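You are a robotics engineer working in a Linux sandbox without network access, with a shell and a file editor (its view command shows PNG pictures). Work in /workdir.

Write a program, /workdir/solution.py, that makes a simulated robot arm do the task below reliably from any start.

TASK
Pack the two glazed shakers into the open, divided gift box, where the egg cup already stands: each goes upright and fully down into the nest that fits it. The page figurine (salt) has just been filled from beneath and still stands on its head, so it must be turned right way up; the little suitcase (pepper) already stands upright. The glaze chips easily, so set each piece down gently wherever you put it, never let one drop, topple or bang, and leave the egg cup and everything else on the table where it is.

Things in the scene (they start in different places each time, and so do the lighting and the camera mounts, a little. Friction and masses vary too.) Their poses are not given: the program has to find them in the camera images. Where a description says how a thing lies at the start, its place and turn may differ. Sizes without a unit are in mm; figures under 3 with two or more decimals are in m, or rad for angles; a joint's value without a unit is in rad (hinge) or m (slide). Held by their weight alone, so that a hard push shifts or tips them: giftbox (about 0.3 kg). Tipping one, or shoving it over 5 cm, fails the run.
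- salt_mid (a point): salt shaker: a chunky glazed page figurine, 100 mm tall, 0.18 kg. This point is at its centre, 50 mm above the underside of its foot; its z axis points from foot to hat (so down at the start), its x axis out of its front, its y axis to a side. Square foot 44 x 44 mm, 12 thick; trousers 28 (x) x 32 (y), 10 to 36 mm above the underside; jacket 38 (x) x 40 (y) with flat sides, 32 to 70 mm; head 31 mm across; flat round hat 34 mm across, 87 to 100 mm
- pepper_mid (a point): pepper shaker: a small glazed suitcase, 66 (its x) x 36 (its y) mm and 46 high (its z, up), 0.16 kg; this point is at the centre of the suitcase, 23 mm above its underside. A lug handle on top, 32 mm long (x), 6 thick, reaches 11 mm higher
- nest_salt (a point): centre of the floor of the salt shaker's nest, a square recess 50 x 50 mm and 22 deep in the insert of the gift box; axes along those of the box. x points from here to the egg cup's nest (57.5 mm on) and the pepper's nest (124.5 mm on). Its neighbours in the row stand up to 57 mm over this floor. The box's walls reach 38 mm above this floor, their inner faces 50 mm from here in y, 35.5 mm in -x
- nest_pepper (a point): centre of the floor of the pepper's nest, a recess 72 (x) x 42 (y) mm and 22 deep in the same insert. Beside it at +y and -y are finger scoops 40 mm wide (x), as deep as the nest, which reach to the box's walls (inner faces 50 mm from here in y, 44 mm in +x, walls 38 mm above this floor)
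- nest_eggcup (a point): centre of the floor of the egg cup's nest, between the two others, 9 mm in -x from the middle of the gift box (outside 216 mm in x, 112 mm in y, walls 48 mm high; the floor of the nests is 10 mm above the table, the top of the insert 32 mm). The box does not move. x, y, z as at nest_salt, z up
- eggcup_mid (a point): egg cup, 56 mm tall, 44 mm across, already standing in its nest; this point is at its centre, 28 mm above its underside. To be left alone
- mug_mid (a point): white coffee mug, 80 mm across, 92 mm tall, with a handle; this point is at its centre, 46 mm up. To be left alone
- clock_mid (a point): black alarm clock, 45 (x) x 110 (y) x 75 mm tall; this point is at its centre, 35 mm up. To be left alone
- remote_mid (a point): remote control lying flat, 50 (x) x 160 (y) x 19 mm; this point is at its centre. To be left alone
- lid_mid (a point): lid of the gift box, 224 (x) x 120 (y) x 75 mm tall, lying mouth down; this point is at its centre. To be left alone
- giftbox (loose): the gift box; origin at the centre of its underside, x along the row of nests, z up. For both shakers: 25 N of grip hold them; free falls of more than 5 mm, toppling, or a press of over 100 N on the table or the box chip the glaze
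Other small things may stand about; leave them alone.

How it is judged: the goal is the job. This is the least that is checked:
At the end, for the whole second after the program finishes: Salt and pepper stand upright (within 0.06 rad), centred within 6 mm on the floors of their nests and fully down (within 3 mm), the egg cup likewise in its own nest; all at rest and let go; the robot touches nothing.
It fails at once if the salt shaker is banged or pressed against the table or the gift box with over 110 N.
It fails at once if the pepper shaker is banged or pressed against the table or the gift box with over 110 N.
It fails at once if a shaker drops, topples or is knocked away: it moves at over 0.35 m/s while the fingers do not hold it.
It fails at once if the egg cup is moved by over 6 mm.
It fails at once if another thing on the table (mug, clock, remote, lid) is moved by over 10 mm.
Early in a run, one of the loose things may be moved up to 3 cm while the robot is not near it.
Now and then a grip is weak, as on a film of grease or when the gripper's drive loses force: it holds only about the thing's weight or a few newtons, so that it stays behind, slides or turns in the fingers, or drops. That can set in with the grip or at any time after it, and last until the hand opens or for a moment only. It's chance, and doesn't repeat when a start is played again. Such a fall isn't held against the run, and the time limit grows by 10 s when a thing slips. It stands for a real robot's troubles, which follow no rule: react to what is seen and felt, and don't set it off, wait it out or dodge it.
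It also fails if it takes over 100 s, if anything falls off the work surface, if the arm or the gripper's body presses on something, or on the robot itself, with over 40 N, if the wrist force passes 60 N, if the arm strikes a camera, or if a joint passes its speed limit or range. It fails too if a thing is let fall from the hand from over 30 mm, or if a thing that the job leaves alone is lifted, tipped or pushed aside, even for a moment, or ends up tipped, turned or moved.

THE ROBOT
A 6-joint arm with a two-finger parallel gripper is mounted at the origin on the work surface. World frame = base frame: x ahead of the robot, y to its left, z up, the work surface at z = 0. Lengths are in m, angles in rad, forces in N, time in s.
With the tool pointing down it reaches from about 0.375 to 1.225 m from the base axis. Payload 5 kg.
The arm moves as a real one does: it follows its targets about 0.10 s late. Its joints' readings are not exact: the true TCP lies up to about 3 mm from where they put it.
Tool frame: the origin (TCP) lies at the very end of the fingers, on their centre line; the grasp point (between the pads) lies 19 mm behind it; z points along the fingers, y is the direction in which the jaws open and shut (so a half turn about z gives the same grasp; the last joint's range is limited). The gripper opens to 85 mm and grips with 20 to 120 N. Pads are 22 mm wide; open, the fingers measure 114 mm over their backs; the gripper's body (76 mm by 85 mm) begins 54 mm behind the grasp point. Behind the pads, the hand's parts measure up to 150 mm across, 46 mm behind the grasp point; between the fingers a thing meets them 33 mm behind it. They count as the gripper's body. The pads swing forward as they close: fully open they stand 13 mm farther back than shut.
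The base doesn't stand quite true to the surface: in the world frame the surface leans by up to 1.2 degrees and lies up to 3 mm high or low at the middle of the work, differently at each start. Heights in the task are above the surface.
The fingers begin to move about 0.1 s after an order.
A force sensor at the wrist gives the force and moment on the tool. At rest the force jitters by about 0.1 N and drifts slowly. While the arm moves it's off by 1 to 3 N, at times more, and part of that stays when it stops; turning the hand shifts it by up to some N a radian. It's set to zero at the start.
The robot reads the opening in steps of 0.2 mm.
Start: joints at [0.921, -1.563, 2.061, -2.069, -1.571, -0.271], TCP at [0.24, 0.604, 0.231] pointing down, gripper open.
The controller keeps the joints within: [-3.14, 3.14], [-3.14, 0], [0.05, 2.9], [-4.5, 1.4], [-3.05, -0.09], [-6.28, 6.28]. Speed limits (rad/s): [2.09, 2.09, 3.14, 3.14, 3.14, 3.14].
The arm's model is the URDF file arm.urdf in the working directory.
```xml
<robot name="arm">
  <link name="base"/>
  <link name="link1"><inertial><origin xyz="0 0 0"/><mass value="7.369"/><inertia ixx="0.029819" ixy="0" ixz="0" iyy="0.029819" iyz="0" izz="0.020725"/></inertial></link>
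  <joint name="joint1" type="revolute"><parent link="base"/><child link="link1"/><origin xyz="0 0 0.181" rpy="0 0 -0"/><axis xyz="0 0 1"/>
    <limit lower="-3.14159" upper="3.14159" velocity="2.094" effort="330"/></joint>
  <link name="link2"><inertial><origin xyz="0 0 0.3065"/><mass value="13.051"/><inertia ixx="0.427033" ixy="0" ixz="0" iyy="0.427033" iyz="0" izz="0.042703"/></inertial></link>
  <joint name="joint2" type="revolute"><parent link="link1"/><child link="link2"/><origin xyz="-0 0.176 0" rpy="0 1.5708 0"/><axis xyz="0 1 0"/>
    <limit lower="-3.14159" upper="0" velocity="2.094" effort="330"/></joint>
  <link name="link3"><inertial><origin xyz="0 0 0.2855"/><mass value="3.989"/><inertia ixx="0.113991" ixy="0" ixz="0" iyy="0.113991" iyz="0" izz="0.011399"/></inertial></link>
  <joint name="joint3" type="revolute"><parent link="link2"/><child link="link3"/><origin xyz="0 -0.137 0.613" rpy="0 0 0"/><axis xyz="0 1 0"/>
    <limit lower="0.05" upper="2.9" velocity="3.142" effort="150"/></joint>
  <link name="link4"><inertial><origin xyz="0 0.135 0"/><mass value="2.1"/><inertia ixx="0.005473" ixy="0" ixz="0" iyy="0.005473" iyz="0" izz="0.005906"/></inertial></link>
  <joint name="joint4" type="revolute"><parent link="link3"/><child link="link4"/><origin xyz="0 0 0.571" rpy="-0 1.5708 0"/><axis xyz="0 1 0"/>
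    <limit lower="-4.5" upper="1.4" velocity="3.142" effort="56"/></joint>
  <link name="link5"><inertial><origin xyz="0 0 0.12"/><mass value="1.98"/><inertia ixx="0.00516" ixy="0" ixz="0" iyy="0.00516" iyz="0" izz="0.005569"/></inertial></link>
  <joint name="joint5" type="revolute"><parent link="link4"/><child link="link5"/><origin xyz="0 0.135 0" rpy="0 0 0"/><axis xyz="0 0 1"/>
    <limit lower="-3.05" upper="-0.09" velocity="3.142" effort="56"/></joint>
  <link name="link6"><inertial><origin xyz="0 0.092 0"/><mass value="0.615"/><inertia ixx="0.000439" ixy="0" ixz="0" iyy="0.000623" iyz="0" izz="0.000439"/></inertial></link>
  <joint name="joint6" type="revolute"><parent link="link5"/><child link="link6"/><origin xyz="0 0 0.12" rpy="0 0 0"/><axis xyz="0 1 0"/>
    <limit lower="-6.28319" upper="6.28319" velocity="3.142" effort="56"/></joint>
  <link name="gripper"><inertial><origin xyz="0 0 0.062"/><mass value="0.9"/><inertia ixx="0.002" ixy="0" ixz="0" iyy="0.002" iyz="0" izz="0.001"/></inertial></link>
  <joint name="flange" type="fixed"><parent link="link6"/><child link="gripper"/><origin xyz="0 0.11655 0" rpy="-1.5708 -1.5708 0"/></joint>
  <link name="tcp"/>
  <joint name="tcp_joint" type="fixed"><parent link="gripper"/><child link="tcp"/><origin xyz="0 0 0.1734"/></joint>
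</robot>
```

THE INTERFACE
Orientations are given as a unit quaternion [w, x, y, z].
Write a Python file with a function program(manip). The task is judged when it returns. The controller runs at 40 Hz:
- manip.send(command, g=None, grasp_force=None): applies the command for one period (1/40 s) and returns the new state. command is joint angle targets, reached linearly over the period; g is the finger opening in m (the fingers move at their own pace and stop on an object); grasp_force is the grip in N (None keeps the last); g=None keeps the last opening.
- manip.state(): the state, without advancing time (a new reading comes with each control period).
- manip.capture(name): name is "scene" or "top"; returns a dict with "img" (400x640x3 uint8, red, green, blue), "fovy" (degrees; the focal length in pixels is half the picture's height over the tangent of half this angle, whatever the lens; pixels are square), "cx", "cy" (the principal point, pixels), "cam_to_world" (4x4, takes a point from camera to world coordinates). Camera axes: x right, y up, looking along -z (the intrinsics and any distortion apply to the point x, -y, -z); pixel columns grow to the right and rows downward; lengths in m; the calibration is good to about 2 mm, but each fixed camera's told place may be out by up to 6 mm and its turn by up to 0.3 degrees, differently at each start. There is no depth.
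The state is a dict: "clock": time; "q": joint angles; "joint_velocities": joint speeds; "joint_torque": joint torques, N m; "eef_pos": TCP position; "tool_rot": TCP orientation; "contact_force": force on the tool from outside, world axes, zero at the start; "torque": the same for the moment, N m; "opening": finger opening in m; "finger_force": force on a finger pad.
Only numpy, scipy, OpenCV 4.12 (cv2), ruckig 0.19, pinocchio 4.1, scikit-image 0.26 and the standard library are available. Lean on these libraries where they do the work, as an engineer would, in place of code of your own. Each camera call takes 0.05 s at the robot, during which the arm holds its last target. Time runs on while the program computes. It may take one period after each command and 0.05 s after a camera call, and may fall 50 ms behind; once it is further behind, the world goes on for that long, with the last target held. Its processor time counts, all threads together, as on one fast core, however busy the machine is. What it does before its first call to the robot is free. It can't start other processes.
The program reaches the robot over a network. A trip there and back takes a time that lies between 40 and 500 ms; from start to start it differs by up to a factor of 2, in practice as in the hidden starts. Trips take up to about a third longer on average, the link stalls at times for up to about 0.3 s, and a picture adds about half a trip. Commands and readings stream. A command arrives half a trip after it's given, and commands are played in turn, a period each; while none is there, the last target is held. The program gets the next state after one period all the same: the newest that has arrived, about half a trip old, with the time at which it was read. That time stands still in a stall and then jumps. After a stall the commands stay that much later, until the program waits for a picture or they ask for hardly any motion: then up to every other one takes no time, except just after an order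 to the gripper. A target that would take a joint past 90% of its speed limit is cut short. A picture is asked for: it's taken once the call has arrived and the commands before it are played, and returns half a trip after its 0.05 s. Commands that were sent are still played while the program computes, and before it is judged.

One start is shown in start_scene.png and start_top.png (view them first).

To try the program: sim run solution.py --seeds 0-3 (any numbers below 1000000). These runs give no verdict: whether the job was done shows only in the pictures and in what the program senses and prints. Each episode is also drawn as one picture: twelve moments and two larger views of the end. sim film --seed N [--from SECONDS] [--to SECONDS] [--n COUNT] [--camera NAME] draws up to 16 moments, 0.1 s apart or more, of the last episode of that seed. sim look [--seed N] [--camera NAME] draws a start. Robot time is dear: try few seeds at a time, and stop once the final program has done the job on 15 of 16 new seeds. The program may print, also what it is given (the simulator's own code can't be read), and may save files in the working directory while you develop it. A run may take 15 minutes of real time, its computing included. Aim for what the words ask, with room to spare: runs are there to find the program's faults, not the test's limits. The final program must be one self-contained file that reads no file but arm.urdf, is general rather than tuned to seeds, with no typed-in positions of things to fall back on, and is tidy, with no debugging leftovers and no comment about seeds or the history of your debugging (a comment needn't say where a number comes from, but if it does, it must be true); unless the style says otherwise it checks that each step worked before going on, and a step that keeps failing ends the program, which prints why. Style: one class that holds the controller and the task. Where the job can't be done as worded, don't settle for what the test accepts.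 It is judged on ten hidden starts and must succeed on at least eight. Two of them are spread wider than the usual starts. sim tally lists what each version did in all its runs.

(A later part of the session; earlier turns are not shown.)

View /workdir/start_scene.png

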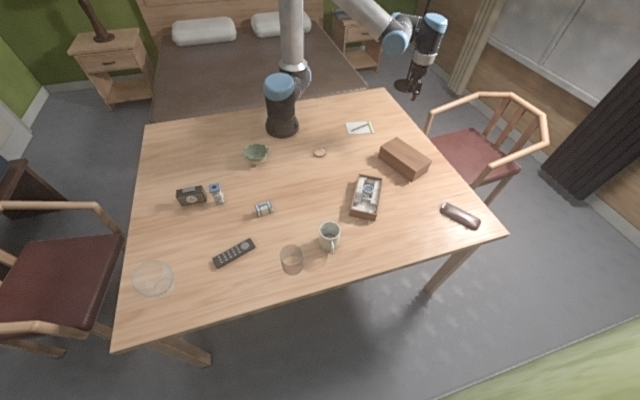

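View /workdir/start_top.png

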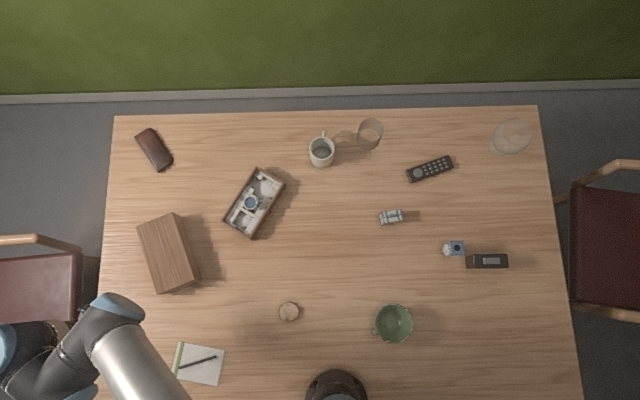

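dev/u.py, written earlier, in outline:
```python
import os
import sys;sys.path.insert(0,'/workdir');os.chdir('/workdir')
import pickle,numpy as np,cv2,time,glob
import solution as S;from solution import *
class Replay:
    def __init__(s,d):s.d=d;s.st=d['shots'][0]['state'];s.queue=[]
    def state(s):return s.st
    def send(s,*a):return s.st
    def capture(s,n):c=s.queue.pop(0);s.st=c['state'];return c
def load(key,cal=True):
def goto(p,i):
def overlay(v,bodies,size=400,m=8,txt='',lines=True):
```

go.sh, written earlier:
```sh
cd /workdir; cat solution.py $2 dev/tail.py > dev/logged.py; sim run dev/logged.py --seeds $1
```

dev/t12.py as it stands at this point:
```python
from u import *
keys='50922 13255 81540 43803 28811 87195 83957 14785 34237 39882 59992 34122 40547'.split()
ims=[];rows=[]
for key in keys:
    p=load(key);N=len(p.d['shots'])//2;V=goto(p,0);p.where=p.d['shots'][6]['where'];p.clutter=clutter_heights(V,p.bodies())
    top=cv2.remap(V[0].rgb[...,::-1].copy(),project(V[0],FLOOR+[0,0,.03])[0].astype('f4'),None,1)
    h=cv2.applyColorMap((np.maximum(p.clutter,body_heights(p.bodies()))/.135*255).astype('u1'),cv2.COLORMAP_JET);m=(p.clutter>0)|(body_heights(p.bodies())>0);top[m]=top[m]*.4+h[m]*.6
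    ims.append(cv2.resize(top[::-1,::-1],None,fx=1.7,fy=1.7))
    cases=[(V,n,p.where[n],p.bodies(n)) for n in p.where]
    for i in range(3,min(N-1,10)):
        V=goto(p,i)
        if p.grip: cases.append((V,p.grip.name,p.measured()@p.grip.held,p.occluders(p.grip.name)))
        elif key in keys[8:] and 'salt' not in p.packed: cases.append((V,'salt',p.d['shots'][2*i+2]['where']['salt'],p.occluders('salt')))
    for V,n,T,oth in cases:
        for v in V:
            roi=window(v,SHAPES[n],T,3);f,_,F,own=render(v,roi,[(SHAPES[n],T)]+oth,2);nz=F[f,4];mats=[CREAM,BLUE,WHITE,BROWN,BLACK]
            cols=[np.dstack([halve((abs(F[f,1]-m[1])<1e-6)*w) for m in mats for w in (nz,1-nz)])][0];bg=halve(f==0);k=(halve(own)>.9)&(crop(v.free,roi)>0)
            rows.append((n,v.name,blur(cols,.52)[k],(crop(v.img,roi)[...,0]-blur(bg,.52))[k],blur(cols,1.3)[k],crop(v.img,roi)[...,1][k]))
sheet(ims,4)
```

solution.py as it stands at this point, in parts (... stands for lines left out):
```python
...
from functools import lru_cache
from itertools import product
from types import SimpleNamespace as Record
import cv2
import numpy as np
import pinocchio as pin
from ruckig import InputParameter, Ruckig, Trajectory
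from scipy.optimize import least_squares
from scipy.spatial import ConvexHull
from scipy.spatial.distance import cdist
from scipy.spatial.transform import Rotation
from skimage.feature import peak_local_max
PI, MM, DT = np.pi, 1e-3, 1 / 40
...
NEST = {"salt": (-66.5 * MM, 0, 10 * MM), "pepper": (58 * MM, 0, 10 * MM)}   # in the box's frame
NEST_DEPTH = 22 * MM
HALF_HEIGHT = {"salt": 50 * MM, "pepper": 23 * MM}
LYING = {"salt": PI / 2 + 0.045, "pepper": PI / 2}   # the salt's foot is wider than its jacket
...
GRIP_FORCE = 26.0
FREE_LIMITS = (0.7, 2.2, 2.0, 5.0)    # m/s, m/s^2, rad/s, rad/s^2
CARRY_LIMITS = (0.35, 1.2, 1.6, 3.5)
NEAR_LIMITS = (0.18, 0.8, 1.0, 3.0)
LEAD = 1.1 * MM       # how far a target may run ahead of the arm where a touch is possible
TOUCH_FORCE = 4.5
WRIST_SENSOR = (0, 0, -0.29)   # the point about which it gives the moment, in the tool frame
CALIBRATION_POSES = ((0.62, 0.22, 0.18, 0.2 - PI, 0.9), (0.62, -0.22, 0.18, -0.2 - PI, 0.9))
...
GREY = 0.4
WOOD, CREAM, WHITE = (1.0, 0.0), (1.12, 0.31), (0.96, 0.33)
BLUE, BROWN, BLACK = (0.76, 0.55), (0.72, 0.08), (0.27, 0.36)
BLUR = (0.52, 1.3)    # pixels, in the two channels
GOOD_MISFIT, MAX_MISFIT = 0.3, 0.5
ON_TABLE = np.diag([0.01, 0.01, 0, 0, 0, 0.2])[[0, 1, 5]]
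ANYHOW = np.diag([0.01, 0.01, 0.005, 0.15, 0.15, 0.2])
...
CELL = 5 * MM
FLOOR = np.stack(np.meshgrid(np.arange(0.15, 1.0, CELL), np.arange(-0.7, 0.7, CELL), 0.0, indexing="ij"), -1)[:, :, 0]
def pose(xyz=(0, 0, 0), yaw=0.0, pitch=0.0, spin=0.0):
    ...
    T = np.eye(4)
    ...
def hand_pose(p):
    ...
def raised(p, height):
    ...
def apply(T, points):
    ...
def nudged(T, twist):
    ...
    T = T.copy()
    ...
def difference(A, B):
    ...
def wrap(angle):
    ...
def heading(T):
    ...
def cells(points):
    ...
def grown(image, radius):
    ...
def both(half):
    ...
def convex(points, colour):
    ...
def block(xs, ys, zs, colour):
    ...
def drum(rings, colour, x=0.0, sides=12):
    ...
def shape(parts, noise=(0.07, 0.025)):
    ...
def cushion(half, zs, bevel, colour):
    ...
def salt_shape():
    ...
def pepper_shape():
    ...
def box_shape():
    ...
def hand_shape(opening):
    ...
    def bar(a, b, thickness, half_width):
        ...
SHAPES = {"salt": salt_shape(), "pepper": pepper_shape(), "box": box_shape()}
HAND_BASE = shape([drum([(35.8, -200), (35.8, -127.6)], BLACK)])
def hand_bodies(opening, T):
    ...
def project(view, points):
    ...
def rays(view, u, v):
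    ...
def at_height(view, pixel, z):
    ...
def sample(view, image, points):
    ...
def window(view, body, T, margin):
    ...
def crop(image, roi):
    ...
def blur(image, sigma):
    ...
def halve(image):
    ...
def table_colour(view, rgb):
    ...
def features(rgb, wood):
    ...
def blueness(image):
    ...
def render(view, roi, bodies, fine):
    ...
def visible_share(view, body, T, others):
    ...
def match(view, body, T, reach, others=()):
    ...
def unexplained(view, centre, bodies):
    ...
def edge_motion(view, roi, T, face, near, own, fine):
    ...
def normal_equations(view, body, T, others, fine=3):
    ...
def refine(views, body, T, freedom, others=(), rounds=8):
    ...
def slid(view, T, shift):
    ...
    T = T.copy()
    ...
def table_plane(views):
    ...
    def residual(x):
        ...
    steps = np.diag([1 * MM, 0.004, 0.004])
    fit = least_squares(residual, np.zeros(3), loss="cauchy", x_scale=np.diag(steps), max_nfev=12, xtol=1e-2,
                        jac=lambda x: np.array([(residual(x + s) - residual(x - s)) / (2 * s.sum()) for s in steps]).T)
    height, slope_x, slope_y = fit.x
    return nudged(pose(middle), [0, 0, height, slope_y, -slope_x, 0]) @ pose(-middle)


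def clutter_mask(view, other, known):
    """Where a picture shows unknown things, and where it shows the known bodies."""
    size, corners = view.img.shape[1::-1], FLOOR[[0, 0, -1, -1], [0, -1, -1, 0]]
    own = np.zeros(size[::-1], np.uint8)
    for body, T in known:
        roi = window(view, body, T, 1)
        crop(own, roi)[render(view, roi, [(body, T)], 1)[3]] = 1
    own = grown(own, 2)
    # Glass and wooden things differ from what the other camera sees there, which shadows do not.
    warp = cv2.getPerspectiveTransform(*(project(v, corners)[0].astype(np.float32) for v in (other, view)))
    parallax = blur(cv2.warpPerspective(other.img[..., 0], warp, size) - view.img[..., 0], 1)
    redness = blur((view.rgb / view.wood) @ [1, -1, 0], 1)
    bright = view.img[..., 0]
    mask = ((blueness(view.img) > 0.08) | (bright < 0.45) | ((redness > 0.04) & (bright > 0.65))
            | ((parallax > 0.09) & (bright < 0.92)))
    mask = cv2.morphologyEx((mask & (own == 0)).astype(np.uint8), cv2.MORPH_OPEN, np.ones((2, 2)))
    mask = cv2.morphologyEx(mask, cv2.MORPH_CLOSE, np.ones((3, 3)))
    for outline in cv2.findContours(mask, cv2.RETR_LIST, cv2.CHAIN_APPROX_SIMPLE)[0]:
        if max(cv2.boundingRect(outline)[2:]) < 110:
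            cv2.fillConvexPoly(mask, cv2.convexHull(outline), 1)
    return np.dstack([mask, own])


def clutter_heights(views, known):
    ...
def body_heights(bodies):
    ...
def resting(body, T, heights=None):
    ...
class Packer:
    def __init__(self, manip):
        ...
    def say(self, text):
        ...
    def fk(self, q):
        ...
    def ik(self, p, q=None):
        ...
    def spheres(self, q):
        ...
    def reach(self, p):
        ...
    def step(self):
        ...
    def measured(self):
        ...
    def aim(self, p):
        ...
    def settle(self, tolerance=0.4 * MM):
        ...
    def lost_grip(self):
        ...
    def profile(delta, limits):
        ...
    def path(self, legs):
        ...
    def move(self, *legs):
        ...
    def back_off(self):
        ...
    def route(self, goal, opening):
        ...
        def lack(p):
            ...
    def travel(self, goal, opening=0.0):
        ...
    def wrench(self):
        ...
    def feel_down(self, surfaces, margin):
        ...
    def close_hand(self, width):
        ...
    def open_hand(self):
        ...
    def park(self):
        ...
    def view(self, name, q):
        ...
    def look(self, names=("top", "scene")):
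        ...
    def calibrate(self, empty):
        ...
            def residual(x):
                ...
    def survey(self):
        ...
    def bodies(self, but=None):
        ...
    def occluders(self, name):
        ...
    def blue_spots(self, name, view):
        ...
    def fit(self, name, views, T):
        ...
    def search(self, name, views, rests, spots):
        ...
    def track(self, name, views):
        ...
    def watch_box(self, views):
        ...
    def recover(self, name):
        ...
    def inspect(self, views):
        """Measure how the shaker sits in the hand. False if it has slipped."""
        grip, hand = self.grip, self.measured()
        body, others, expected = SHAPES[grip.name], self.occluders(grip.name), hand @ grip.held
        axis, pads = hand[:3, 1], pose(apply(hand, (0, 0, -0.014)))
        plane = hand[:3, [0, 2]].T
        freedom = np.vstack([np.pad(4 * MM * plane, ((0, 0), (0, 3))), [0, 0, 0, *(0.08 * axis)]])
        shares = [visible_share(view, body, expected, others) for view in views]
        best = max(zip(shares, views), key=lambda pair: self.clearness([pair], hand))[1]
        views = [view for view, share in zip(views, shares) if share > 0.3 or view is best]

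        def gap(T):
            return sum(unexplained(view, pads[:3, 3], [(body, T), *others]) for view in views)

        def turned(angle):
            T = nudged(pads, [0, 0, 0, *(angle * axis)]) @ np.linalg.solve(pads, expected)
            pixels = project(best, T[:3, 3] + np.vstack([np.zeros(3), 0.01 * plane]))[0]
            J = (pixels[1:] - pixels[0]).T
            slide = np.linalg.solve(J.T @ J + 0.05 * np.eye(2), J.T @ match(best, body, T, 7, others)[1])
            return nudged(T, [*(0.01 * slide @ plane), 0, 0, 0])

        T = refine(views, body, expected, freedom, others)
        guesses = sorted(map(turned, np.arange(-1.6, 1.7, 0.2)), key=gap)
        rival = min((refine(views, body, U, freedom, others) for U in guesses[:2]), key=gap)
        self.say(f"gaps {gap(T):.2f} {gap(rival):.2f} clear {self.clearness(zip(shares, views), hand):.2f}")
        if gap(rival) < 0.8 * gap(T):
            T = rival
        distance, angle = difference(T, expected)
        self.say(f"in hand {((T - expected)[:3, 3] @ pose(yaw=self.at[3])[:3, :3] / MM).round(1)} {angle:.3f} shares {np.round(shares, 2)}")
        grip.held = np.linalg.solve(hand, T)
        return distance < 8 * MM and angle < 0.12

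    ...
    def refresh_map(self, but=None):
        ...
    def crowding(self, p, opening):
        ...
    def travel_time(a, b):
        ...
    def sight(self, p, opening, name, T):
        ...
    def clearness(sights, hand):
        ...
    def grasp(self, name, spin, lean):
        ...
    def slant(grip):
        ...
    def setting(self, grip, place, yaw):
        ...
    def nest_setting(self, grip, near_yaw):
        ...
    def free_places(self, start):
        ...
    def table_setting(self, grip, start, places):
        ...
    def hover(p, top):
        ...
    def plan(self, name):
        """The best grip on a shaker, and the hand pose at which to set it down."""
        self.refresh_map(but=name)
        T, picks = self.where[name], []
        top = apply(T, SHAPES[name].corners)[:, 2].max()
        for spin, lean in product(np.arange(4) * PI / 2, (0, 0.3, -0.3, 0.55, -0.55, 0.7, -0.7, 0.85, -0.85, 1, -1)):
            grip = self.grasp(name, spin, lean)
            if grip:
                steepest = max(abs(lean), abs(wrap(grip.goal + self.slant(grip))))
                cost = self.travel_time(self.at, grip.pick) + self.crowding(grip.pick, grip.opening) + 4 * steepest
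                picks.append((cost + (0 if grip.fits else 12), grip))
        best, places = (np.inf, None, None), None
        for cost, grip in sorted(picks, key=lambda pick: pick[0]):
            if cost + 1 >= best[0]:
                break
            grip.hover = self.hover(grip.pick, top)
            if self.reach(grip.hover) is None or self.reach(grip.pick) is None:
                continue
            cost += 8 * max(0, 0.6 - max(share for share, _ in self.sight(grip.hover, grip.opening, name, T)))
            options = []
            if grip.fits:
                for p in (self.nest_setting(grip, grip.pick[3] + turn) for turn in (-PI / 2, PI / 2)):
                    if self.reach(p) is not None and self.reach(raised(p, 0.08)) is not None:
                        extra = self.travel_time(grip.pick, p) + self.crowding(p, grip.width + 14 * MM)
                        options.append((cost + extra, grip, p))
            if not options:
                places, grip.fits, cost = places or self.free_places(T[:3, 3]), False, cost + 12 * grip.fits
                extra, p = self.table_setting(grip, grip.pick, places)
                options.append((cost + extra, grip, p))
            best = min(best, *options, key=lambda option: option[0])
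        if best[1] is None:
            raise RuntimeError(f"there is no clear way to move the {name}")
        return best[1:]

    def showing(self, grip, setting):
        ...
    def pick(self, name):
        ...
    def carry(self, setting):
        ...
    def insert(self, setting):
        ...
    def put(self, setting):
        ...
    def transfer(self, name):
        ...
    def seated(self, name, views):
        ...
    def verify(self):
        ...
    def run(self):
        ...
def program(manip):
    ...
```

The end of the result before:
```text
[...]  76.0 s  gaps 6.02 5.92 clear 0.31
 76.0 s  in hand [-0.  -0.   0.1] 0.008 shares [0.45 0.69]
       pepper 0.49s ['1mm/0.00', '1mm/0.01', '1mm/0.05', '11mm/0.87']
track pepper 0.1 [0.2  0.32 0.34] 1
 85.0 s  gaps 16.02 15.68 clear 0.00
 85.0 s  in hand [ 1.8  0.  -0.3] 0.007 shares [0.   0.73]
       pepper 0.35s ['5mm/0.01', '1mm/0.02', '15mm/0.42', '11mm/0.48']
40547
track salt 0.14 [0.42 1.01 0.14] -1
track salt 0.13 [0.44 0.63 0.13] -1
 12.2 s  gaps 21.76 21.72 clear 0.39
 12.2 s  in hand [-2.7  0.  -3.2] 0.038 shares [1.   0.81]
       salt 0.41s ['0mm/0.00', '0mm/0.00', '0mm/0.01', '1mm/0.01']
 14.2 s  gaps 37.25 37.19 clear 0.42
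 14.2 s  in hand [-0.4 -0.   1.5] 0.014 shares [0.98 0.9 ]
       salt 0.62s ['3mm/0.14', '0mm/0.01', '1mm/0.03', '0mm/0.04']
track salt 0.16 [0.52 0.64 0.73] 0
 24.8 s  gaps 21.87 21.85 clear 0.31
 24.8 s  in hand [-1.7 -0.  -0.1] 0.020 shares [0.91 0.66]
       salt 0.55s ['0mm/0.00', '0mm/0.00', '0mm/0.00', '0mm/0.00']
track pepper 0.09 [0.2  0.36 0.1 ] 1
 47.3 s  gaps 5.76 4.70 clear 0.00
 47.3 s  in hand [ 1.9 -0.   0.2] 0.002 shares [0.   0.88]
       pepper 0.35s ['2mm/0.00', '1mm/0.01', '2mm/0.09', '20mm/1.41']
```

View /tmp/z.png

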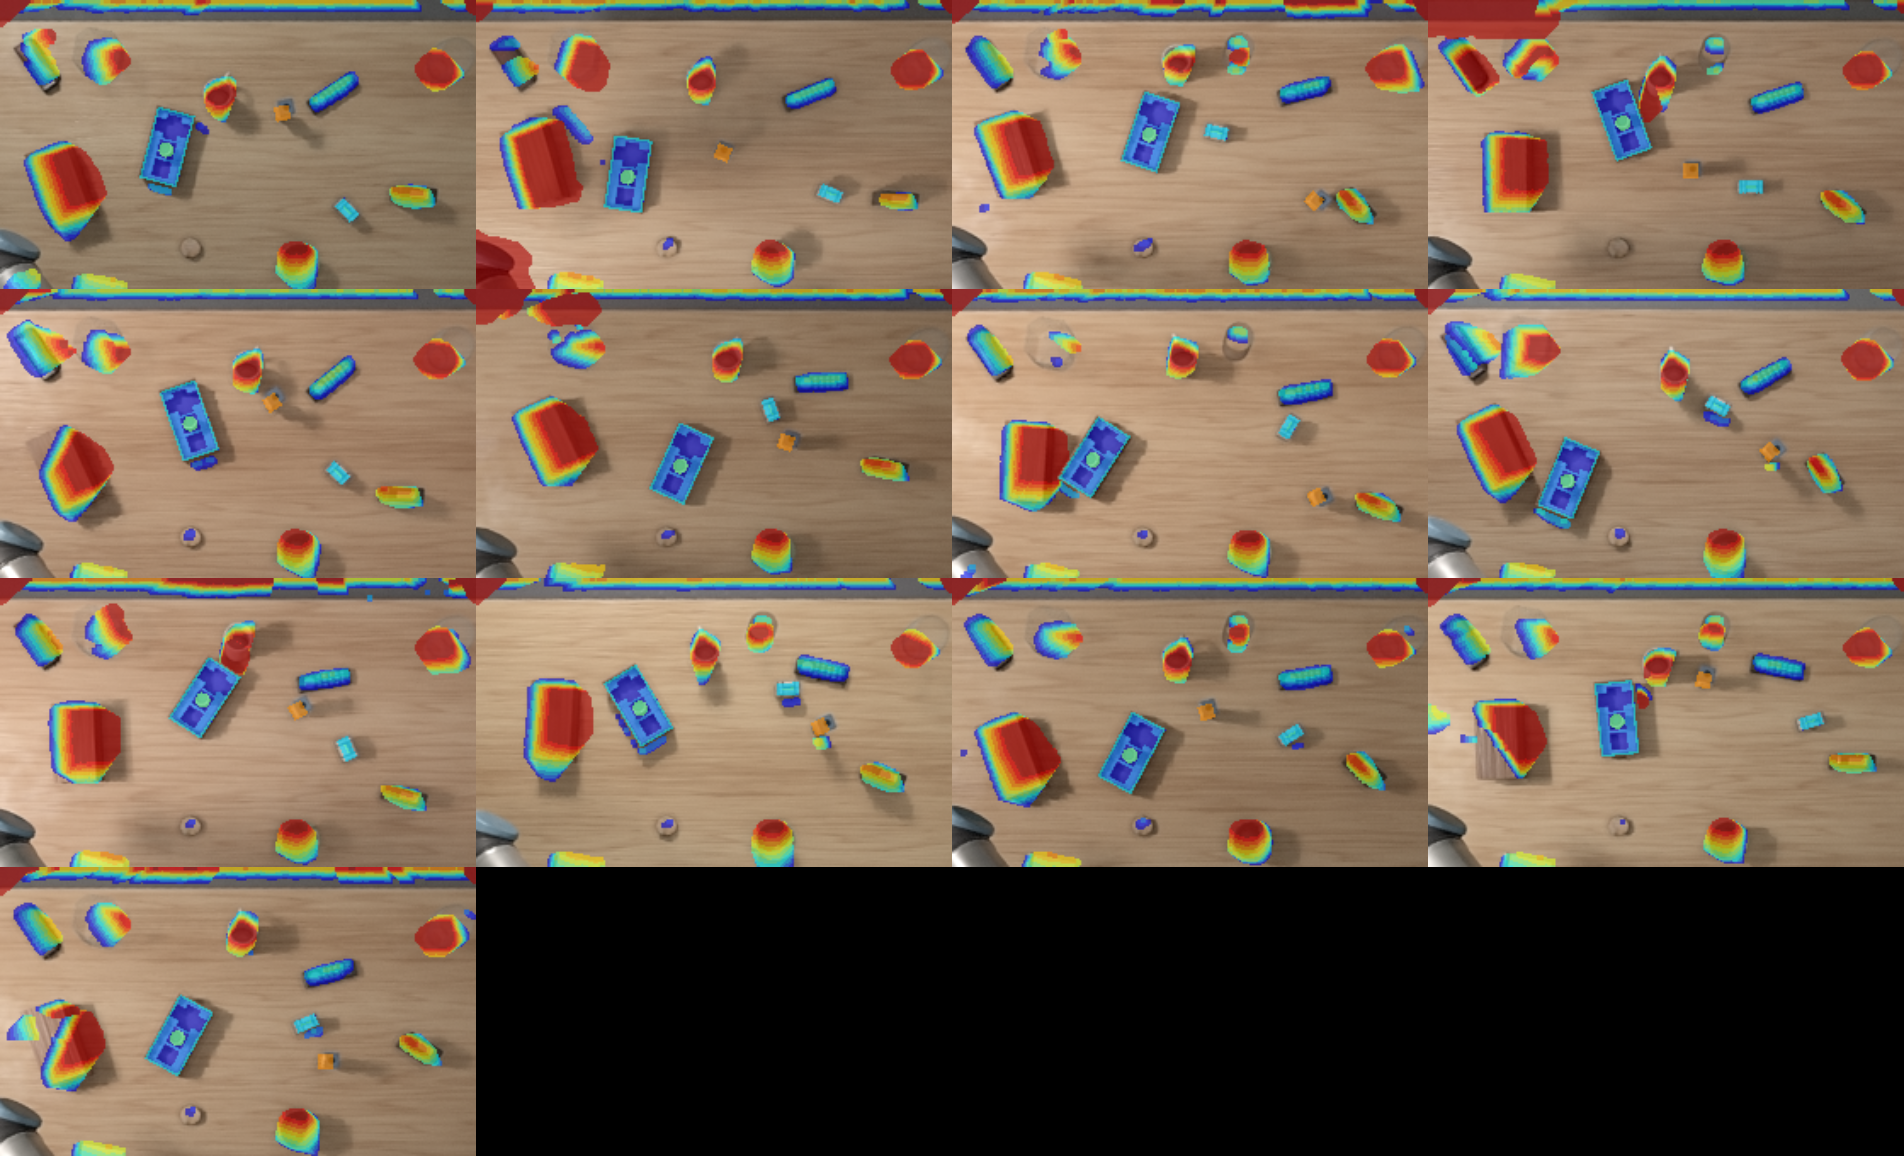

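```bash
cd /workdir; python3 - <<'E'
s=open('solution.py').read()
def rep(a,b,new):
    global s
    i=s.index(a);j=s.index(b,i);s=s[:i]+new+s[j:]
def sub(a,b):
    global s
    assert a in s,a
    s=s.replace(a,b)
rep("def clutter_mask","    redness =",'''def silhouettes(view, bodies):
    mask = np.zeros(view.img.shape[:2], np.uint8)
    for body, T in bodies:
        roi = window(view, body, T, 1)
        crop(mask, roi)[render(view, roi, [(body, T)], 1)[3]] = 1
    return grown(mask, 2)


def clutter_mask(view, other, known):
    """Where a picture shows unknown things, and where it shows the known bodies."""
    own, corners = silhouettes(view, known), FLOOR[[0, 0, -1, -1], [0, -1, -1, 0]]
    # Glass and wooden things differ from what the other camera sees there, which shadows do not.
    warp = cv2.getPerspectiveTransform(*(project(v, corners)[0].astype(np.float32) for v in (other, view)))
    theirs = cv2.warpPerspective(other.img[..., 0] * (1 - silhouettes(other, known)), warp, own.shape[::-1])
    parallax = blur(theirs - view.img[..., 0], 1)
''')
sub("gap(rival) < 0.8 * gap(T):","gap(rival) < gap(T) - 2:")
sub("extra = self.travel_time(grip.pick, p) + self.crowding(p, grip.width + 14 * MM)","# Where it is low the hand stays within the box's outline, so things beside the box cannot bar it.\n                        extra = self.travel_time(grip.pick, p) + min(self.crowding(p, grip.width + 14 * MM), 6)")
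open('solution.py','w').write(s)
E
cat > dev/kin.py <<'E'
from u import *
from multiprocessing import Pool
import io,contextlib,traceback
keys='50922 13255 81540 43803 28811 87195 83957 14785 34237 39882 59992 34122 40547'.split()
def one(seed):
    rng=np.random.default_rng(seed);key=keys[seed%13];p=load(key);V=goto(p,0);p.where=dict(p.d['shots'][6]['where']);p.clutter=clutter_heights(V,p.bodies())
    if seed>=13:
      p.where={}
      for n,lo,hi in (('box',(.40,.03,-.95),(.72,.33,.95)),('salt',(.34,-.5,-3),(.76,.02,3)),('pepper',(.34,-.5,-3),(.76,.02,3))):
        while 1:
            x,y,a=rng.uniform(lo,hi);rest=(PI*(n=='salt'),0)
            if seed>=100 and n!='box':rest=[(0,0),(LYING[n],0),(PI,0) if n=='salt' else (PI/2,PI/2)][rng.integers(3)]
            T=resting(SHAPES[n],pose((x,y,0),a,*rest));occ=grown(np.maximum(p.clutter*(p.clutter>.012),body_heights(p.bodies())),1 if n=='box' else 4)
            if np.hypot(x,y)>.41 and not occ[cells(apply(T,SHAPES[n].points))].any():break
        p.where[n]=T
    W0=dict(p.where);c=p.d['shots'][4];p.at=c['at'].copy();p.q=p.ik(p.at);p.state=dict(p.state,clock=0.,q=p.q);p.jaws=.085;st=Record(op=.085,pen=-1,vmax=0,hit=None)
    def step():
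        st.op=max(p.jaws,p.grip.width if p.grip else st.w if hasattr(st,'w') else 0);st.vmax=max(st.vmax,(abs(p.q-p.state['q'])*40/p.model.velocityLimit).max())
        p.state=dict(p.state,clock=p.state['clock']+DT,q=p.q.copy(),opening=st.op,finger_force=26)
        H=p.fk(p.q);pts=np.vstack([apply(T,b.points) for b,T in hand_bodies(st.op,H)]+([apply(H@p.grip.held,SHAPES[p.grip.name].points)] if p.grip else []));h=p.clutter[cells(pts)]
        if (h>0).any():st.pen=max(st.pen,(h-pts[:,2])[h>0].max())
        assert (p.q>[-3.14,-3.14,.05,-4.5,-3.05,-6.28]).all() and (p.q<[3.14,0,2.88,1.4,-.09,6.28]).all(),p.q
    p.step=step
    def wait(t):p.state=dict(p.state,clock=p.state['clock']+t)
    p.look=lambda:wait(1.3);p.track=lambda n,v:(0,p.where[n]);p.inspect=lambda v:True;p.watch_box=lambda v:None;p.seated=lambda n,v:True
    def close(w):wait(1);st.w=w;p.jaws=0;step();return True
    p.close_hand=close
    def feel(s,m):p.move((raised(p.at,s[-1]-p.at[2]),NEAR_LIMITS));wait(1.5*len(s));return Record(z=s[-1])
    p.feel_down=feel;p.survey=lambda:wait(4);b=io.StringIO();t=time.process_time();err=''
    with contextlib.redirect_stdout(b):
        try:p.run()
        except RuntimeError as e:err=str(e)
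        except Exception:err=traceback.format_exc()[-400:]
    o=b.getvalue()
    return f"{seed} {key} t={p.state['clock']:.0f} cpu={time.process_time()-t:.1f} puts={o.count('on the table')} pen={st.pen*1000:.0f} v={st.vmax:.2f} {err}"+(' '+str({n:(T[:2,3].round(2).tolist(),round(heading(T),1),round(T[2,2])) for n,T in W0.items()})+'\n'+o[-500:] if err or len(sys.argv)>2 else '')
if __name__=='__main__':
  with Pool(4) as P:print('\n'.join(P.map(one,eval(sys.argv[1]),1)))
E
python3 dev/kin.py "range(60)" | grep -v -e ' s  ' -e '^$' | cut -c1-330
```

```text
0 50922 t=46 cpu=0.7 puts=1 pen=-28 v=0.75 
1 13255 t=47 cpu=0.9 puts=1 pen=-32 v=0.75 
2 81540 t=48 cpu=0.9 puts=1 pen=-28 v=0.75 
3 43803 t=47 cpu=0.6 puts=1 pen=-26 v=0.75 
4 28811 t=46 cpu=0.6 puts=1 pen=-27 v=0.75 
5 87195 t=46 cpu=0.7 puts=1 pen=-1000 v=0.75 
6 83957 t=48 cpu=0.7 puts=1 pen=-29 v=0.75 
7 14785 t=45 cpu=0.6 puts=1 pen=-87 v=0.75 
8 34237 t=47 cpu=0.8 puts=1 pen=-55 v=0.75 
9 39882 t=47 cpu=0.9 puts=1 pen=-34 v=0.75 
10 59992 t=45 cpu=0.6 puts=1 pen=-84 v=0.75 
11 34122 t=46 cpu=1.1 puts=1 pen=-24 v=0.66 
12 40547 t=45 cpu=0.9 puts=1 pen=-99 v=0.75 
13 50922 t=49 cpu=0.6 puts=1 pen=-20 v=0.75 
14 13255 t=46 cpu=0.8 puts=1 pen=-31 v=0.68 
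15 81540 t=48 cpu=0.9 puts=1 pen=-20 v=0.75 
16 43803 t=46 cpu=0.4 puts=1 pen=-43 v=0.75 
17 28811 t=48 cpu=0.7 puts=1 pen=-40 v=0.75 
18 87195 t=48 cpu=0.8 puts=1 pen=-19 v=0.75 
19 83957 t=45 cpu=0.6 puts=1 pen=-75 v=0.75 
20 14785 t=46 cpu=0.6 puts=1 pen=-174 v=0.75 
21 34237 t=47 cpu=0.7 puts=1 pen=-23 v=0.75 
22 39882 t=47 cpu=0.8 puts=1 pen=-1000 v=0.75 
23 59992 t=48 cpu=0.9 puts=1 pen=-45 v=0.75 
24 34122 t=46 cpu=0.6 puts=1 pen=-126 v=0.75 
25 40547 t=47 cpu=0.6 puts=1 pen=-202 v=0.75 
26 50922 t=47 cpu=0.8 puts=1 pen=-14 v=0.75 
27 13255 t=48 cpu=0.7 puts=1 pen=-26 v=0.75 
28 81540 t=50 cpu=0.7 puts=1 pen=-25 v=0.75 
29 43803 t=47 cpu=0.7 puts=1 pen=-89 v=0.75 
30 28811 t=46 cpu=0.6 puts=1 pen=-108 v=0.68 
31 87195 t=47 cpu=0.8 puts=1 pen=-35 v=0.75 
32 83957 t=46 cpu=0.9 puts=1 pen=-52 v=0.75 
33 14785 t=47 cpu=0.8 puts=1 pen=-19 v=0.75 
34 34237 t=47 cpu=0.5 puts=1 pen=-84 v=0.75 
35 39882 t=47 cpu=0.5 puts=1 pen=-70 v=0.75 
36 59992 t=45 cpu=0.7 puts=1 pen=-147 v=0.75 
37 34122 t=50 cpu=1.2 puts=1 pen=-33 v=0.75 
38 40547 t=46 cpu=0.6 puts=1 pen=-119 v=0.65 
39 50922 t=47 cpu=0.8 puts=1 pen=-51 v=0.75 
40 13255 t=47 cpu=0.9 puts=1 pen=-31 v=0.75 
41 81540 t=46 cpu=0.8 puts=1 pen=-46 v=0.75 
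42 43803 t=47 cpu=0.5 puts=1 pen=-14 v=0.75 
43 28811 t=46 cpu=0.6 puts=1 pen=-45 v=0.71 
44 87195 t=46 cpu=0.7 puts=1 pen=-1000 v=0.69 
45 83957 t=47 cpu=0.6 puts=1 pen=-16 v=0.75 
46 14785 t=48 cpu=0.8 puts=1 pen=-14 v=0.68 
47 34237 t=46 cpu=0.5 puts=1 pen=-20 v=0.75 
48 39882 t=46 cpu=0.6 puts=1 pen=-111 v=0.75 
49 59992 t=45 cpu=0.5 puts=1 pen=-27 v=0.74 
50 34122 t=48 cpu=0.5 puts=1 pen=-20 v=0.75 
51 40547 t=46 cpu=0.7 puts=1 pen=-69 v=0.75 
52 50922 t=48 cpu=0.6 puts=1 pen=-27 v=0.75 
53 13255 t=46 cpu=0.5 puts=1 pen=-67 v=0.66 
54 81540 t=47 cpu=0.6 puts=1 pen=-1000 v=0.73 
55 43803 t=46 cpu=0.7 puts=1 pen=-55 v=0.68 
56 28811 t=47 cpu=0.9 puts=1 pen=-51 v=0.75 
57 87195 t=46 cpu=0.5 puts=1 pen=-23 v=0.75 
58 83957 t=46 cpu=0.6 puts=1 pen=-103 v=0.71 
59 14785 t=47 cpu=0.7 puts=1 pen=-22 v=0.75
```

```bash
cd /workdir; python3 dev/kin.py "range(100,180)" | grep -v -e ' s  ' -e '^$' | awk '{split($3,a,"=");split($6,b,"=")} NF>7 || a[2]>58 || b[2]>-10' | cut -c1-330; bash dev/go.sh 0-3 | grep -v drawn
```

```text
100 39882 t=28 cpu=0.4 puts=1 pen=-206 v=0.65 there is no clear way to move the pepper {'box': ([0.67, 0.21], np.float64(-0.4), 1), 'salt': ([0.72, -0.14], np.float64(1.3), -1), 'pepper': ([0.59, -0.22], np.float64(3.0), 0)}
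101 59992 t=59 cpu=0.7 puts=2 pen=-29 v=0.75 
109 87195 t=46 cpu=0.9 puts=1 pen=3 v=0.75 
112 34237 t=29 cpu=0.4 puts=1 pen=-114 v=0.75 there is no clear way to move the pepper {'box': ([0.63, 0.04], np.float64(0.6), 1), 'salt': ([0.75, -0.09], np.float64(-0.2), -1), 'pepper': ([0.42, -0.08], np.float64(3.1), 0)}
114 59992 t=29 cpu=0.4 puts=1 pen=-120 v=0.75 there is no clear way to move the pepper {'box': ([0.63, 0.21], np.float64(0.3), 1), 'salt': ([0.52, -0.23], np.float64(-0.8), -1), 'pepper': ([0.41, -0.34], np.float64(1.6), 0)}
116 40547 t=18 cpu=0.2 puts=0 pen=-1000 v=0.75 there is no clear way to move the pepper {'box': ([0.7, 0.18], np.float64(0.2), 1), 'salt': ([0.47, -0.22], np.float64(2.0), 0), 'pepper': ([0.47, -0.41], np.float64(2.8), 0)}
118 13255 t=4 cpu=0.0 puts=0 pen=-1000 v=0.00 there is no clear way to move the salt {'box': ([0.47, 0.19], np.float64(-0.9), 1), 'salt': ([0.62, -0.02], np.float64(2.8), 0), 'pepper': ([0.52, -0.25], np.float64(1.6), 0)}
120 43803 t=4 cpu=0.0 puts=0 pen=-1000 v=0.00 there is no clear way to move the salt {'box': ([0.61, 0.2], np.float64(0.1), 1), 'salt': ([0.57, -0.31], np.float64(-0.3), 0), 'pepper': ([0.35, -0.25], np.float64(-1.0), 0)}
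121 28811 t=35 cpu=0.7 puts=0 pen=6 v=0.75 
126 39882 t=38 cpu=0.5 puts=0 pen=-5 v=0.75 
128 34122 t=18 cpu=0.3 puts=0 pen=-1000 v=0.75 there is no clear way to move the pepper {'box': ([0.61, 0.17], np.float64(-0.1), 1), 'salt': ([0.51, -0.46], np.float64(0.5), 1), 'pepper': ([0.39, -0.37], np.float64(-1.8), 0)}
131 13255 t=29 cpu=0.4 puts=1 pen=-1000 v=0.70 there is no clear way to move the pepper {'box': ([0.61, 0.21], np.float64(0.1), 1), 'salt': ([0.58, -0.17], np.float64(-0.9), -1), 'pepper': ([0.67, -0.14], np.float64(2.9), 0)}
133 43803 t=19 cpu=0.1 puts=0 pen=-1000 v=0.75 there is no clear way to move the pepper {'box': ([0.71, 0.18], np.float64(-0.3), 1), 'salt': ([0.58, -0.19], np.float64(1.6), 0), 'pepper': ([0.44, -0.24], np.float64(1.6), 0)}
134 28811 t=48 cpu=0.5 puts=1 pen=-4 v=0.75 
135 87195 t=29 cpu=0.4 puts=1 pen=-73 v=0.75 there is no clear way to move the pepper {'box': ([0.58, 0.11], np.float64(0.8), 1), 'salt': ([0.55, -0.05], np.float64(-2.6), -1), 'pepper': ([0.57, -0.41], np.float64(-0.8), 0)}
140 59992 t=29 cpu=0.4 puts=1 pen=-1000 v=0.75 there is no clear way to move the pepper {'box': ([0.61, 0.22], np.float64(0.4), 1), 'salt': ([0.43, -0.19], np.float64(-2.8), -1), 'pepper': ([0.43, -0.41], np.float64(1.6), 0)}
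144 13255 t=4 cpu=0.0 puts=0 pen=-1000 v=0.00 there is no clear way to move the salt {'box': ([0.43, 0.12], np.float64(-0.8), 1), 'salt': ([0.74, -0.07], np.float64(3.1), 0), 'pepper': ([0.42, -0.23], np.float64(-2.0), 1)}
146 43803 t=48 cpu=0.7 puts=1 pen=-4 v=0.75 
149 83957 t=19 cpu=0.2 puts=0 pen=-3 v=0.75 there is no clear way to move the pepper {'box': ([0.43, 0.11], np.float64(-0.5), 1), 'salt': ([0.76, -0.14], np.float64(2.9), 0), 'pepper': ([0.39, -0.39], np.float64(-2.9), 0)}
151 34237 t=17 cpu=0.2 puts=0 pen=-1000 v=0.75 there is no clear way to move the pepper {'box': ([0.56, 0.14], np.float64(0.4), 1), 'salt': ([0.63, -0.25], np.float64(-0.1), 1), 'pepper': ([0.42, 0.01], np.float64(0.8), 0)}
156 50922 t=59 cpu=0.6 puts=2 pen=-161 v=0.75 
157 13255 t=4 cpu=0.0 puts=0 pen=-1000 v=0.00 there is no clear way to move the salt {'box': ([0.48, 0.29], np.float64(-0.2), 1), 'salt': ([0.42, -0.33], np.float64(-0.7), 0), 'pepper': ([0.64, -0.05], np.float64(1.0), 1)}
167 34122 t=30 cpu=0.5 puts=1 pen=-90 v=0.75 there is no clear way to move the pepper {'box': ([0.44, 0.22], np.float64(0.1), 1), 'salt': ([0.41, -0.09], np.float64(2.4), -1), 'pepper': ([0.64, -0.24], np.float64(1.9), 0)}
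169 50922 t=59 cpu=0.6 puts=2 pen=-14 v=0.75 
172 43803 t=29 cpu=0.3 puts=1 pen=-1000 v=0.74 there is no clear way to move the pepper {'box': ([0.5, 0.17], np.float64(-0.2), 1), 'salt': ([0.52, -0.21], np.float64(1.1), -1), 'pepper': ([0.35, -0.3], np.float64(2.9), 0)}
173 28811 t=17 cpu=0.3 puts=0 pen=-1000 v=0.73 there is no clear way to move the pepper {'box': ([0.42, 0.18], np.float64(-0.4), 1), 'salt': ([0.55, -0.32], np.float64(0.8), 1), 'pepper': ([0.43, -0.04], np.float64(-2.0), 0)}
178 39882 t=28 cpu=0.3 puts=1 pen=-120 v=0.69 there is no clear way to move the pepper {'box': ([0.64, 0.11], np.float64(0.2), 1), 'salt': ([0.68, -0.12], np.float64(0.9), -1), 'pepper': ([0.58, -0.32], np.float64(-2.2), 0)}
seed 0: ran (46.83 s, 2.9 s of it while the program computed)
  peaks (forces smoothed over 0.04 s; joint_speed as a share of its limit): {'wrist_N': 17.85, 'joint_speed': 0.73}
  printed:
      4.0 s  box found at [0.646 0.097 0.   ], misfit 0.25
      4.0 s  salt found at [ 0.607 -0.179  0.05 ], misfit 0.12
      4.0 s  pepper found at [ 0.495 -0.323  0.023], misfit 0.10
      6.9 s  track 0.0006 0.008 0.11 pick [ 0.615 -0.175  0.084 -2.637  0.7  ] set [ 0.538 -0.066  0.013 -2.113 -0.826]
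     10.9 s  gaps 5.82 5.80 clear 0.36
     10.9 s  in hand [-2.9 -0.  -1.7] 0.010 shares [0.45 0.89]
     13.7 s  touch 1.811738874586688
     14.2 s  the salt is set down on the table
     16.6 s  track 0.0013 0.023 0.22 pick [ 0.522 -0.091  0.016 -2.113  0.85 ] set [ 0.586  0.136  0.056 -3.724 -0.766]
     21.1 s  gaps 10.05 10.03 clear 0.38
     21.1 s  in hand [-4.  -0.  -1.9] 0.009 shares [0.82 0.84]
     21.1 s  box 0.1 0.002 0.26 [0.58 1.  ]
     27.9 s  touch 1.8507556400143843
     28.4 s  the salt is in its nest
     31.3 s  track 0.0019 0.027 0.06 pick [ 0.495 -0.323  0.027 -2.719  0.   ] set [ 0.694  0.065  0.037 -3.724  0.   ]
     35.9 s  gaps 2.89 2.82 clear 0.00
     35.9 s  in hand [-0.4  0.  -2. ] 0.024 shares [0.   0.68]
     35.9 s  box 0.1 0.000 0.28 [0.9  0.91]
     42.0 s  touch 2.29241725098981
     42.4 s  the pepper is in its nest
     45.2 s  box 0.2 0.002 0.30 [0.78 0.78]
     45.2 s  salt offset [-0.3  0.7 -0.2] 0.124
     45.2 s  pepper offset [ 0.8 -0.8  0.5] 0.078
     45.2 s  both shakers are packed
    log 34237
seed 1: ran (42.86 s, 2.79 s of it while the program computed)
  peaks (forces smoothed over 0.04 s; joint_speed as a share of its limit): {'wrist_N': 16.91, 'joint_speed': 0.74}
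  printed:
      3.7 s  box found at [0.622 0.22  0.   ], misfit 0.16
      3.7 s  salt found at [ 0.558 -0.315  0.05 ], misfit 0.21
      3.7 s  pepper found at [ 0.671 -0.221  0.023], misfit 0.12
      6.6 s  track 0.0005 0.010 0.15 pick [ 0.566 -0.311  0.084 -2.722  0.7  ] set [ 0.565 -0.132  0.013 -2.199 -0.826]
     10.6 s  gaps 20.80 20.78 clear 0.44
     10.6 s  in hand [-1.7 -0.  -0.8] 0.004 shares [0.98 0.94]
     14.2 s  touch 0.09791710838693603
     14.6 s  the salt is set down on the table
     16.9 s  track 0.0009 0.023 0.15 pick [ 0.548 -0.157  0.016 -2.199  0.85 ] set [ 0.561  0.183  0.056 -2.602 -0.766]
     20.9 s  gaps 6.74 6.73 clear 0.00
     20.9 s  in hand [-1.4 -0.  -0.6] 0.016 shares [0.   0.78]
     20.9 s  box 1.0 0.001 0.16 [0.02 0.97]
     26.4 s  touch -0.128496191566789
     26.8 s  the salt is in its nest
     29.6 s  track 0.0004 0.004 0.18 pick [ 0.671 -0.221  0.027 -1.518  0.   ] set [ 0.672  0.249  0.037 -2.602  0.   ]
     32.6 s  gaps 9.03 9.03 clear 0.00
     32.6 s  in hand [0.  0.  1.7] 0.020 shares [0.   0.67]
     32.6 s  box 0.6 0.001 0.17 [0.9  0.88]
     38.3 s  touch 2.2602738213006943
     38.7 s  the pepper is in its nest
     41.4 s  box 0.3 0.001 0.18 [0.79 0.73]
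     41.4 s  salt offset [ 0.4  0.5 -0.4] 0.184
     41.4 s  pepper offset [-0.7 -0.2 -0.2] 0.082
     41.4 s  both shakers are packed
    log 39882
seed 2: ran (44.41 s, 2.83 s of it while the program computed)
  peaks (forces smoothed over 0.04 s; joint_speed as a share of its limit): {'wrist_N': 23.21, 'joint_speed': 0.73}
  printed:
      3.7 s  box found at [0.483 0.17  0.   ], misfit 0.22
      3.7 s  salt found at [ 0.602 -0.051  0.05 ], misfit 0.09
      3.7 s  pepper found at [ 0.536 -0.3    0.023], misfit 0.21
      6.9 s  track 0.0005 0.001 0.09 pick [ 0.605 -0.06   0.084 -4.434  0.7  ] set [ 0.522 -0.073  0.013 -4.958 -0.826]
     10.7 s  gaps 28.92 28.92 clear 0.44
     10.7 s  in hand [ 1.1  0.  -0.3] 0.014 shares [0.99 0.93]
     13.7 s  touch 1.038445451359709
     14.1 s  the salt is set down on the table
     16.4 s  track 0.0034 0.015 0.29 pick [ 0.529 -0.044  0.016 -4.958  0.85 ] set [ 0.42   0.204  0.056 -3.629 -0.766]
     20.8 s  gaps 20.56 20.53 clear 0.38
     20.8 s  in hand [ 6.9  0.  -2.6] 0.006 shares [0.9  0.77]
     20.8 s  box 0.0 0.000 0.23 [1. 1.]
     27.0 s  touch -0.9102247424815149
     27.4 s  the salt is in its nest
     29.7 s  track 0.0292 0.015 0.13 pick [ 0.536 -0.3    0.027 -4.131  0.   ] set [ 0.534  0.143  0.037 -3.629  0.   ]
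     29.7 s  the pepper has moved by 29 mm
     30.7 s  track 0.0001 0.003 0.13 pick [ 0.545 -0.272  0.027 -4.146  0.   ] set [ 0.534  0.143  0.037 -3.629  0.   ]
     34.1 s  gaps 3.36 3.30 clear 0.00
     34.1 s  in hand [-0.7 -0.   0.9] 0.003 shares [0.   0.68]
     34.1 s  box 0.3 0.000 0.26 [0.91 0.92]
     40.2 s  touch -0.04089089131954077
     40.6 s  the pepper is in its nest
     42.9 s  box 0.1 0.004 0.29 [0.8 0.8]
     42.9 s  salt offset [ 0.6  0.9 -2. ] 0.137
     42.9 s  pepper offset [ 0.8  0.1 -0.2] 0.130
     42.9 s  both shakers are packed
    log 59992
seed 3: ran (62.68 s, 4.03 s of it while the program computed)
  peaks (forces smoothed over 0.04 s; joint_speed as a share of its limit): {'wrist_N': 19.99, 'joint_speed': 0.73}
  printed:
      4.0 s  box found at [0.584 0.142 0.   ], misfit 0.17
      4.0 s  salt found at [ 0.696 -0.114  0.05 ], misfit 0.15
      4.0 s  pepper found at [ 0.576 -0.429  0.023], misfit 0.08
      6.3 s  track 0.0200 0.014 0.21 pick [ 0.704 -0.116  0.084 -3.378  0.7  ] set [ 0.58  -0.083  0.013 -4.425 -0.826]
      6.3 s  the salt has moved by 20 mm
      7.5 s  track 0.0002 0.014 0.17 pick [ 0.685 -0.115  0.084 -3.364  0.7  ] set [ 0.58  -0.083  0.013 -4.411 -0.826]
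     11.6 s  gaps 26.96 26.96 clear 0.39
     11.6 s  in hand [-1.1  0.  -1.8] 0.038 shares [0.99 0.87]
     14.6 s  touch 2.0087294426889715
     15.1 s  the salt is set down on the table
     17.6 s  track 0.0006 0.007 0.17 pick [ 0.571 -0.054  0.016 -4.411  0.85 ] set [ 0.513  0.135  0.056 -3.04  -0.766]
     20.2 s  the salt has slipped out of the hand
     23.2 s  box 0.1 0.000 0.17 [1. 1.]
     23.2 s  salt found at [ 0.569 -0.05   0.02 ], misfit 0.12
     25.9 s  track 0.0006 0.009 0.17 pick [ 0.57  -0.054  0.016 -4.414  0.85 ] set [ 0.513  0.135  0.056 -3.04  -0.766]
     28.5 s  the salt has slipped out of the hand
     31.4 s  box 0.1 0.000 0.17 [1. 1.]
     31.4 s  salt found at [ 0.569 -0.05   0.02 ], misfit 0.12
     34.1 s  track 0.0006 0.009 0.17 pick [ 0.57  -0.055  0.016 -4.42   0.85 ] set [ 0.513  0.135  0.056 -3.04  -0.766]
     38.4 s  gaps 14.81 14.77 clear 0.27
     38.4 s  in hand [-1.3  0.  -1.1] 0.007 shares [0.93 0.6 ]
     38.4 s  box 0.0 0.000 0.16 [1. 1.]
     44.7 s  touch 0.38481236431883725
     45.2 s  the salt is in its nest
     47.9 s  track 0.0010 0.009 0.06 pick [ 0.576 -0.429  0.027 -4.428  0.   ] set [ 0.641  0.148  0.037 -3.04   0.   ]
     51.1 s  gaps 6.33 6.32 clear 0.00
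     51.1 s  in hand [ 0.1 -0.   2.5] 0.020 shares [0.   0.65]
     51.1 s  box 0.1 0.001 0.18 [0.91 0.9 ]
     58.2 s  touch 1.3933491728142926
     58.7 s  the pepper is in its nest
     61.1 s  box 0.3 0.002 0.19 [0.8  0.76]
     61.1 s  salt offset [-0.1  0.1 -1.6] 0.142
     61.1 s  pepper offset [-0.5 -0.2 -0.1] 0.095
     61.1 s  both shakers are packed
    log 34122
4 run
```

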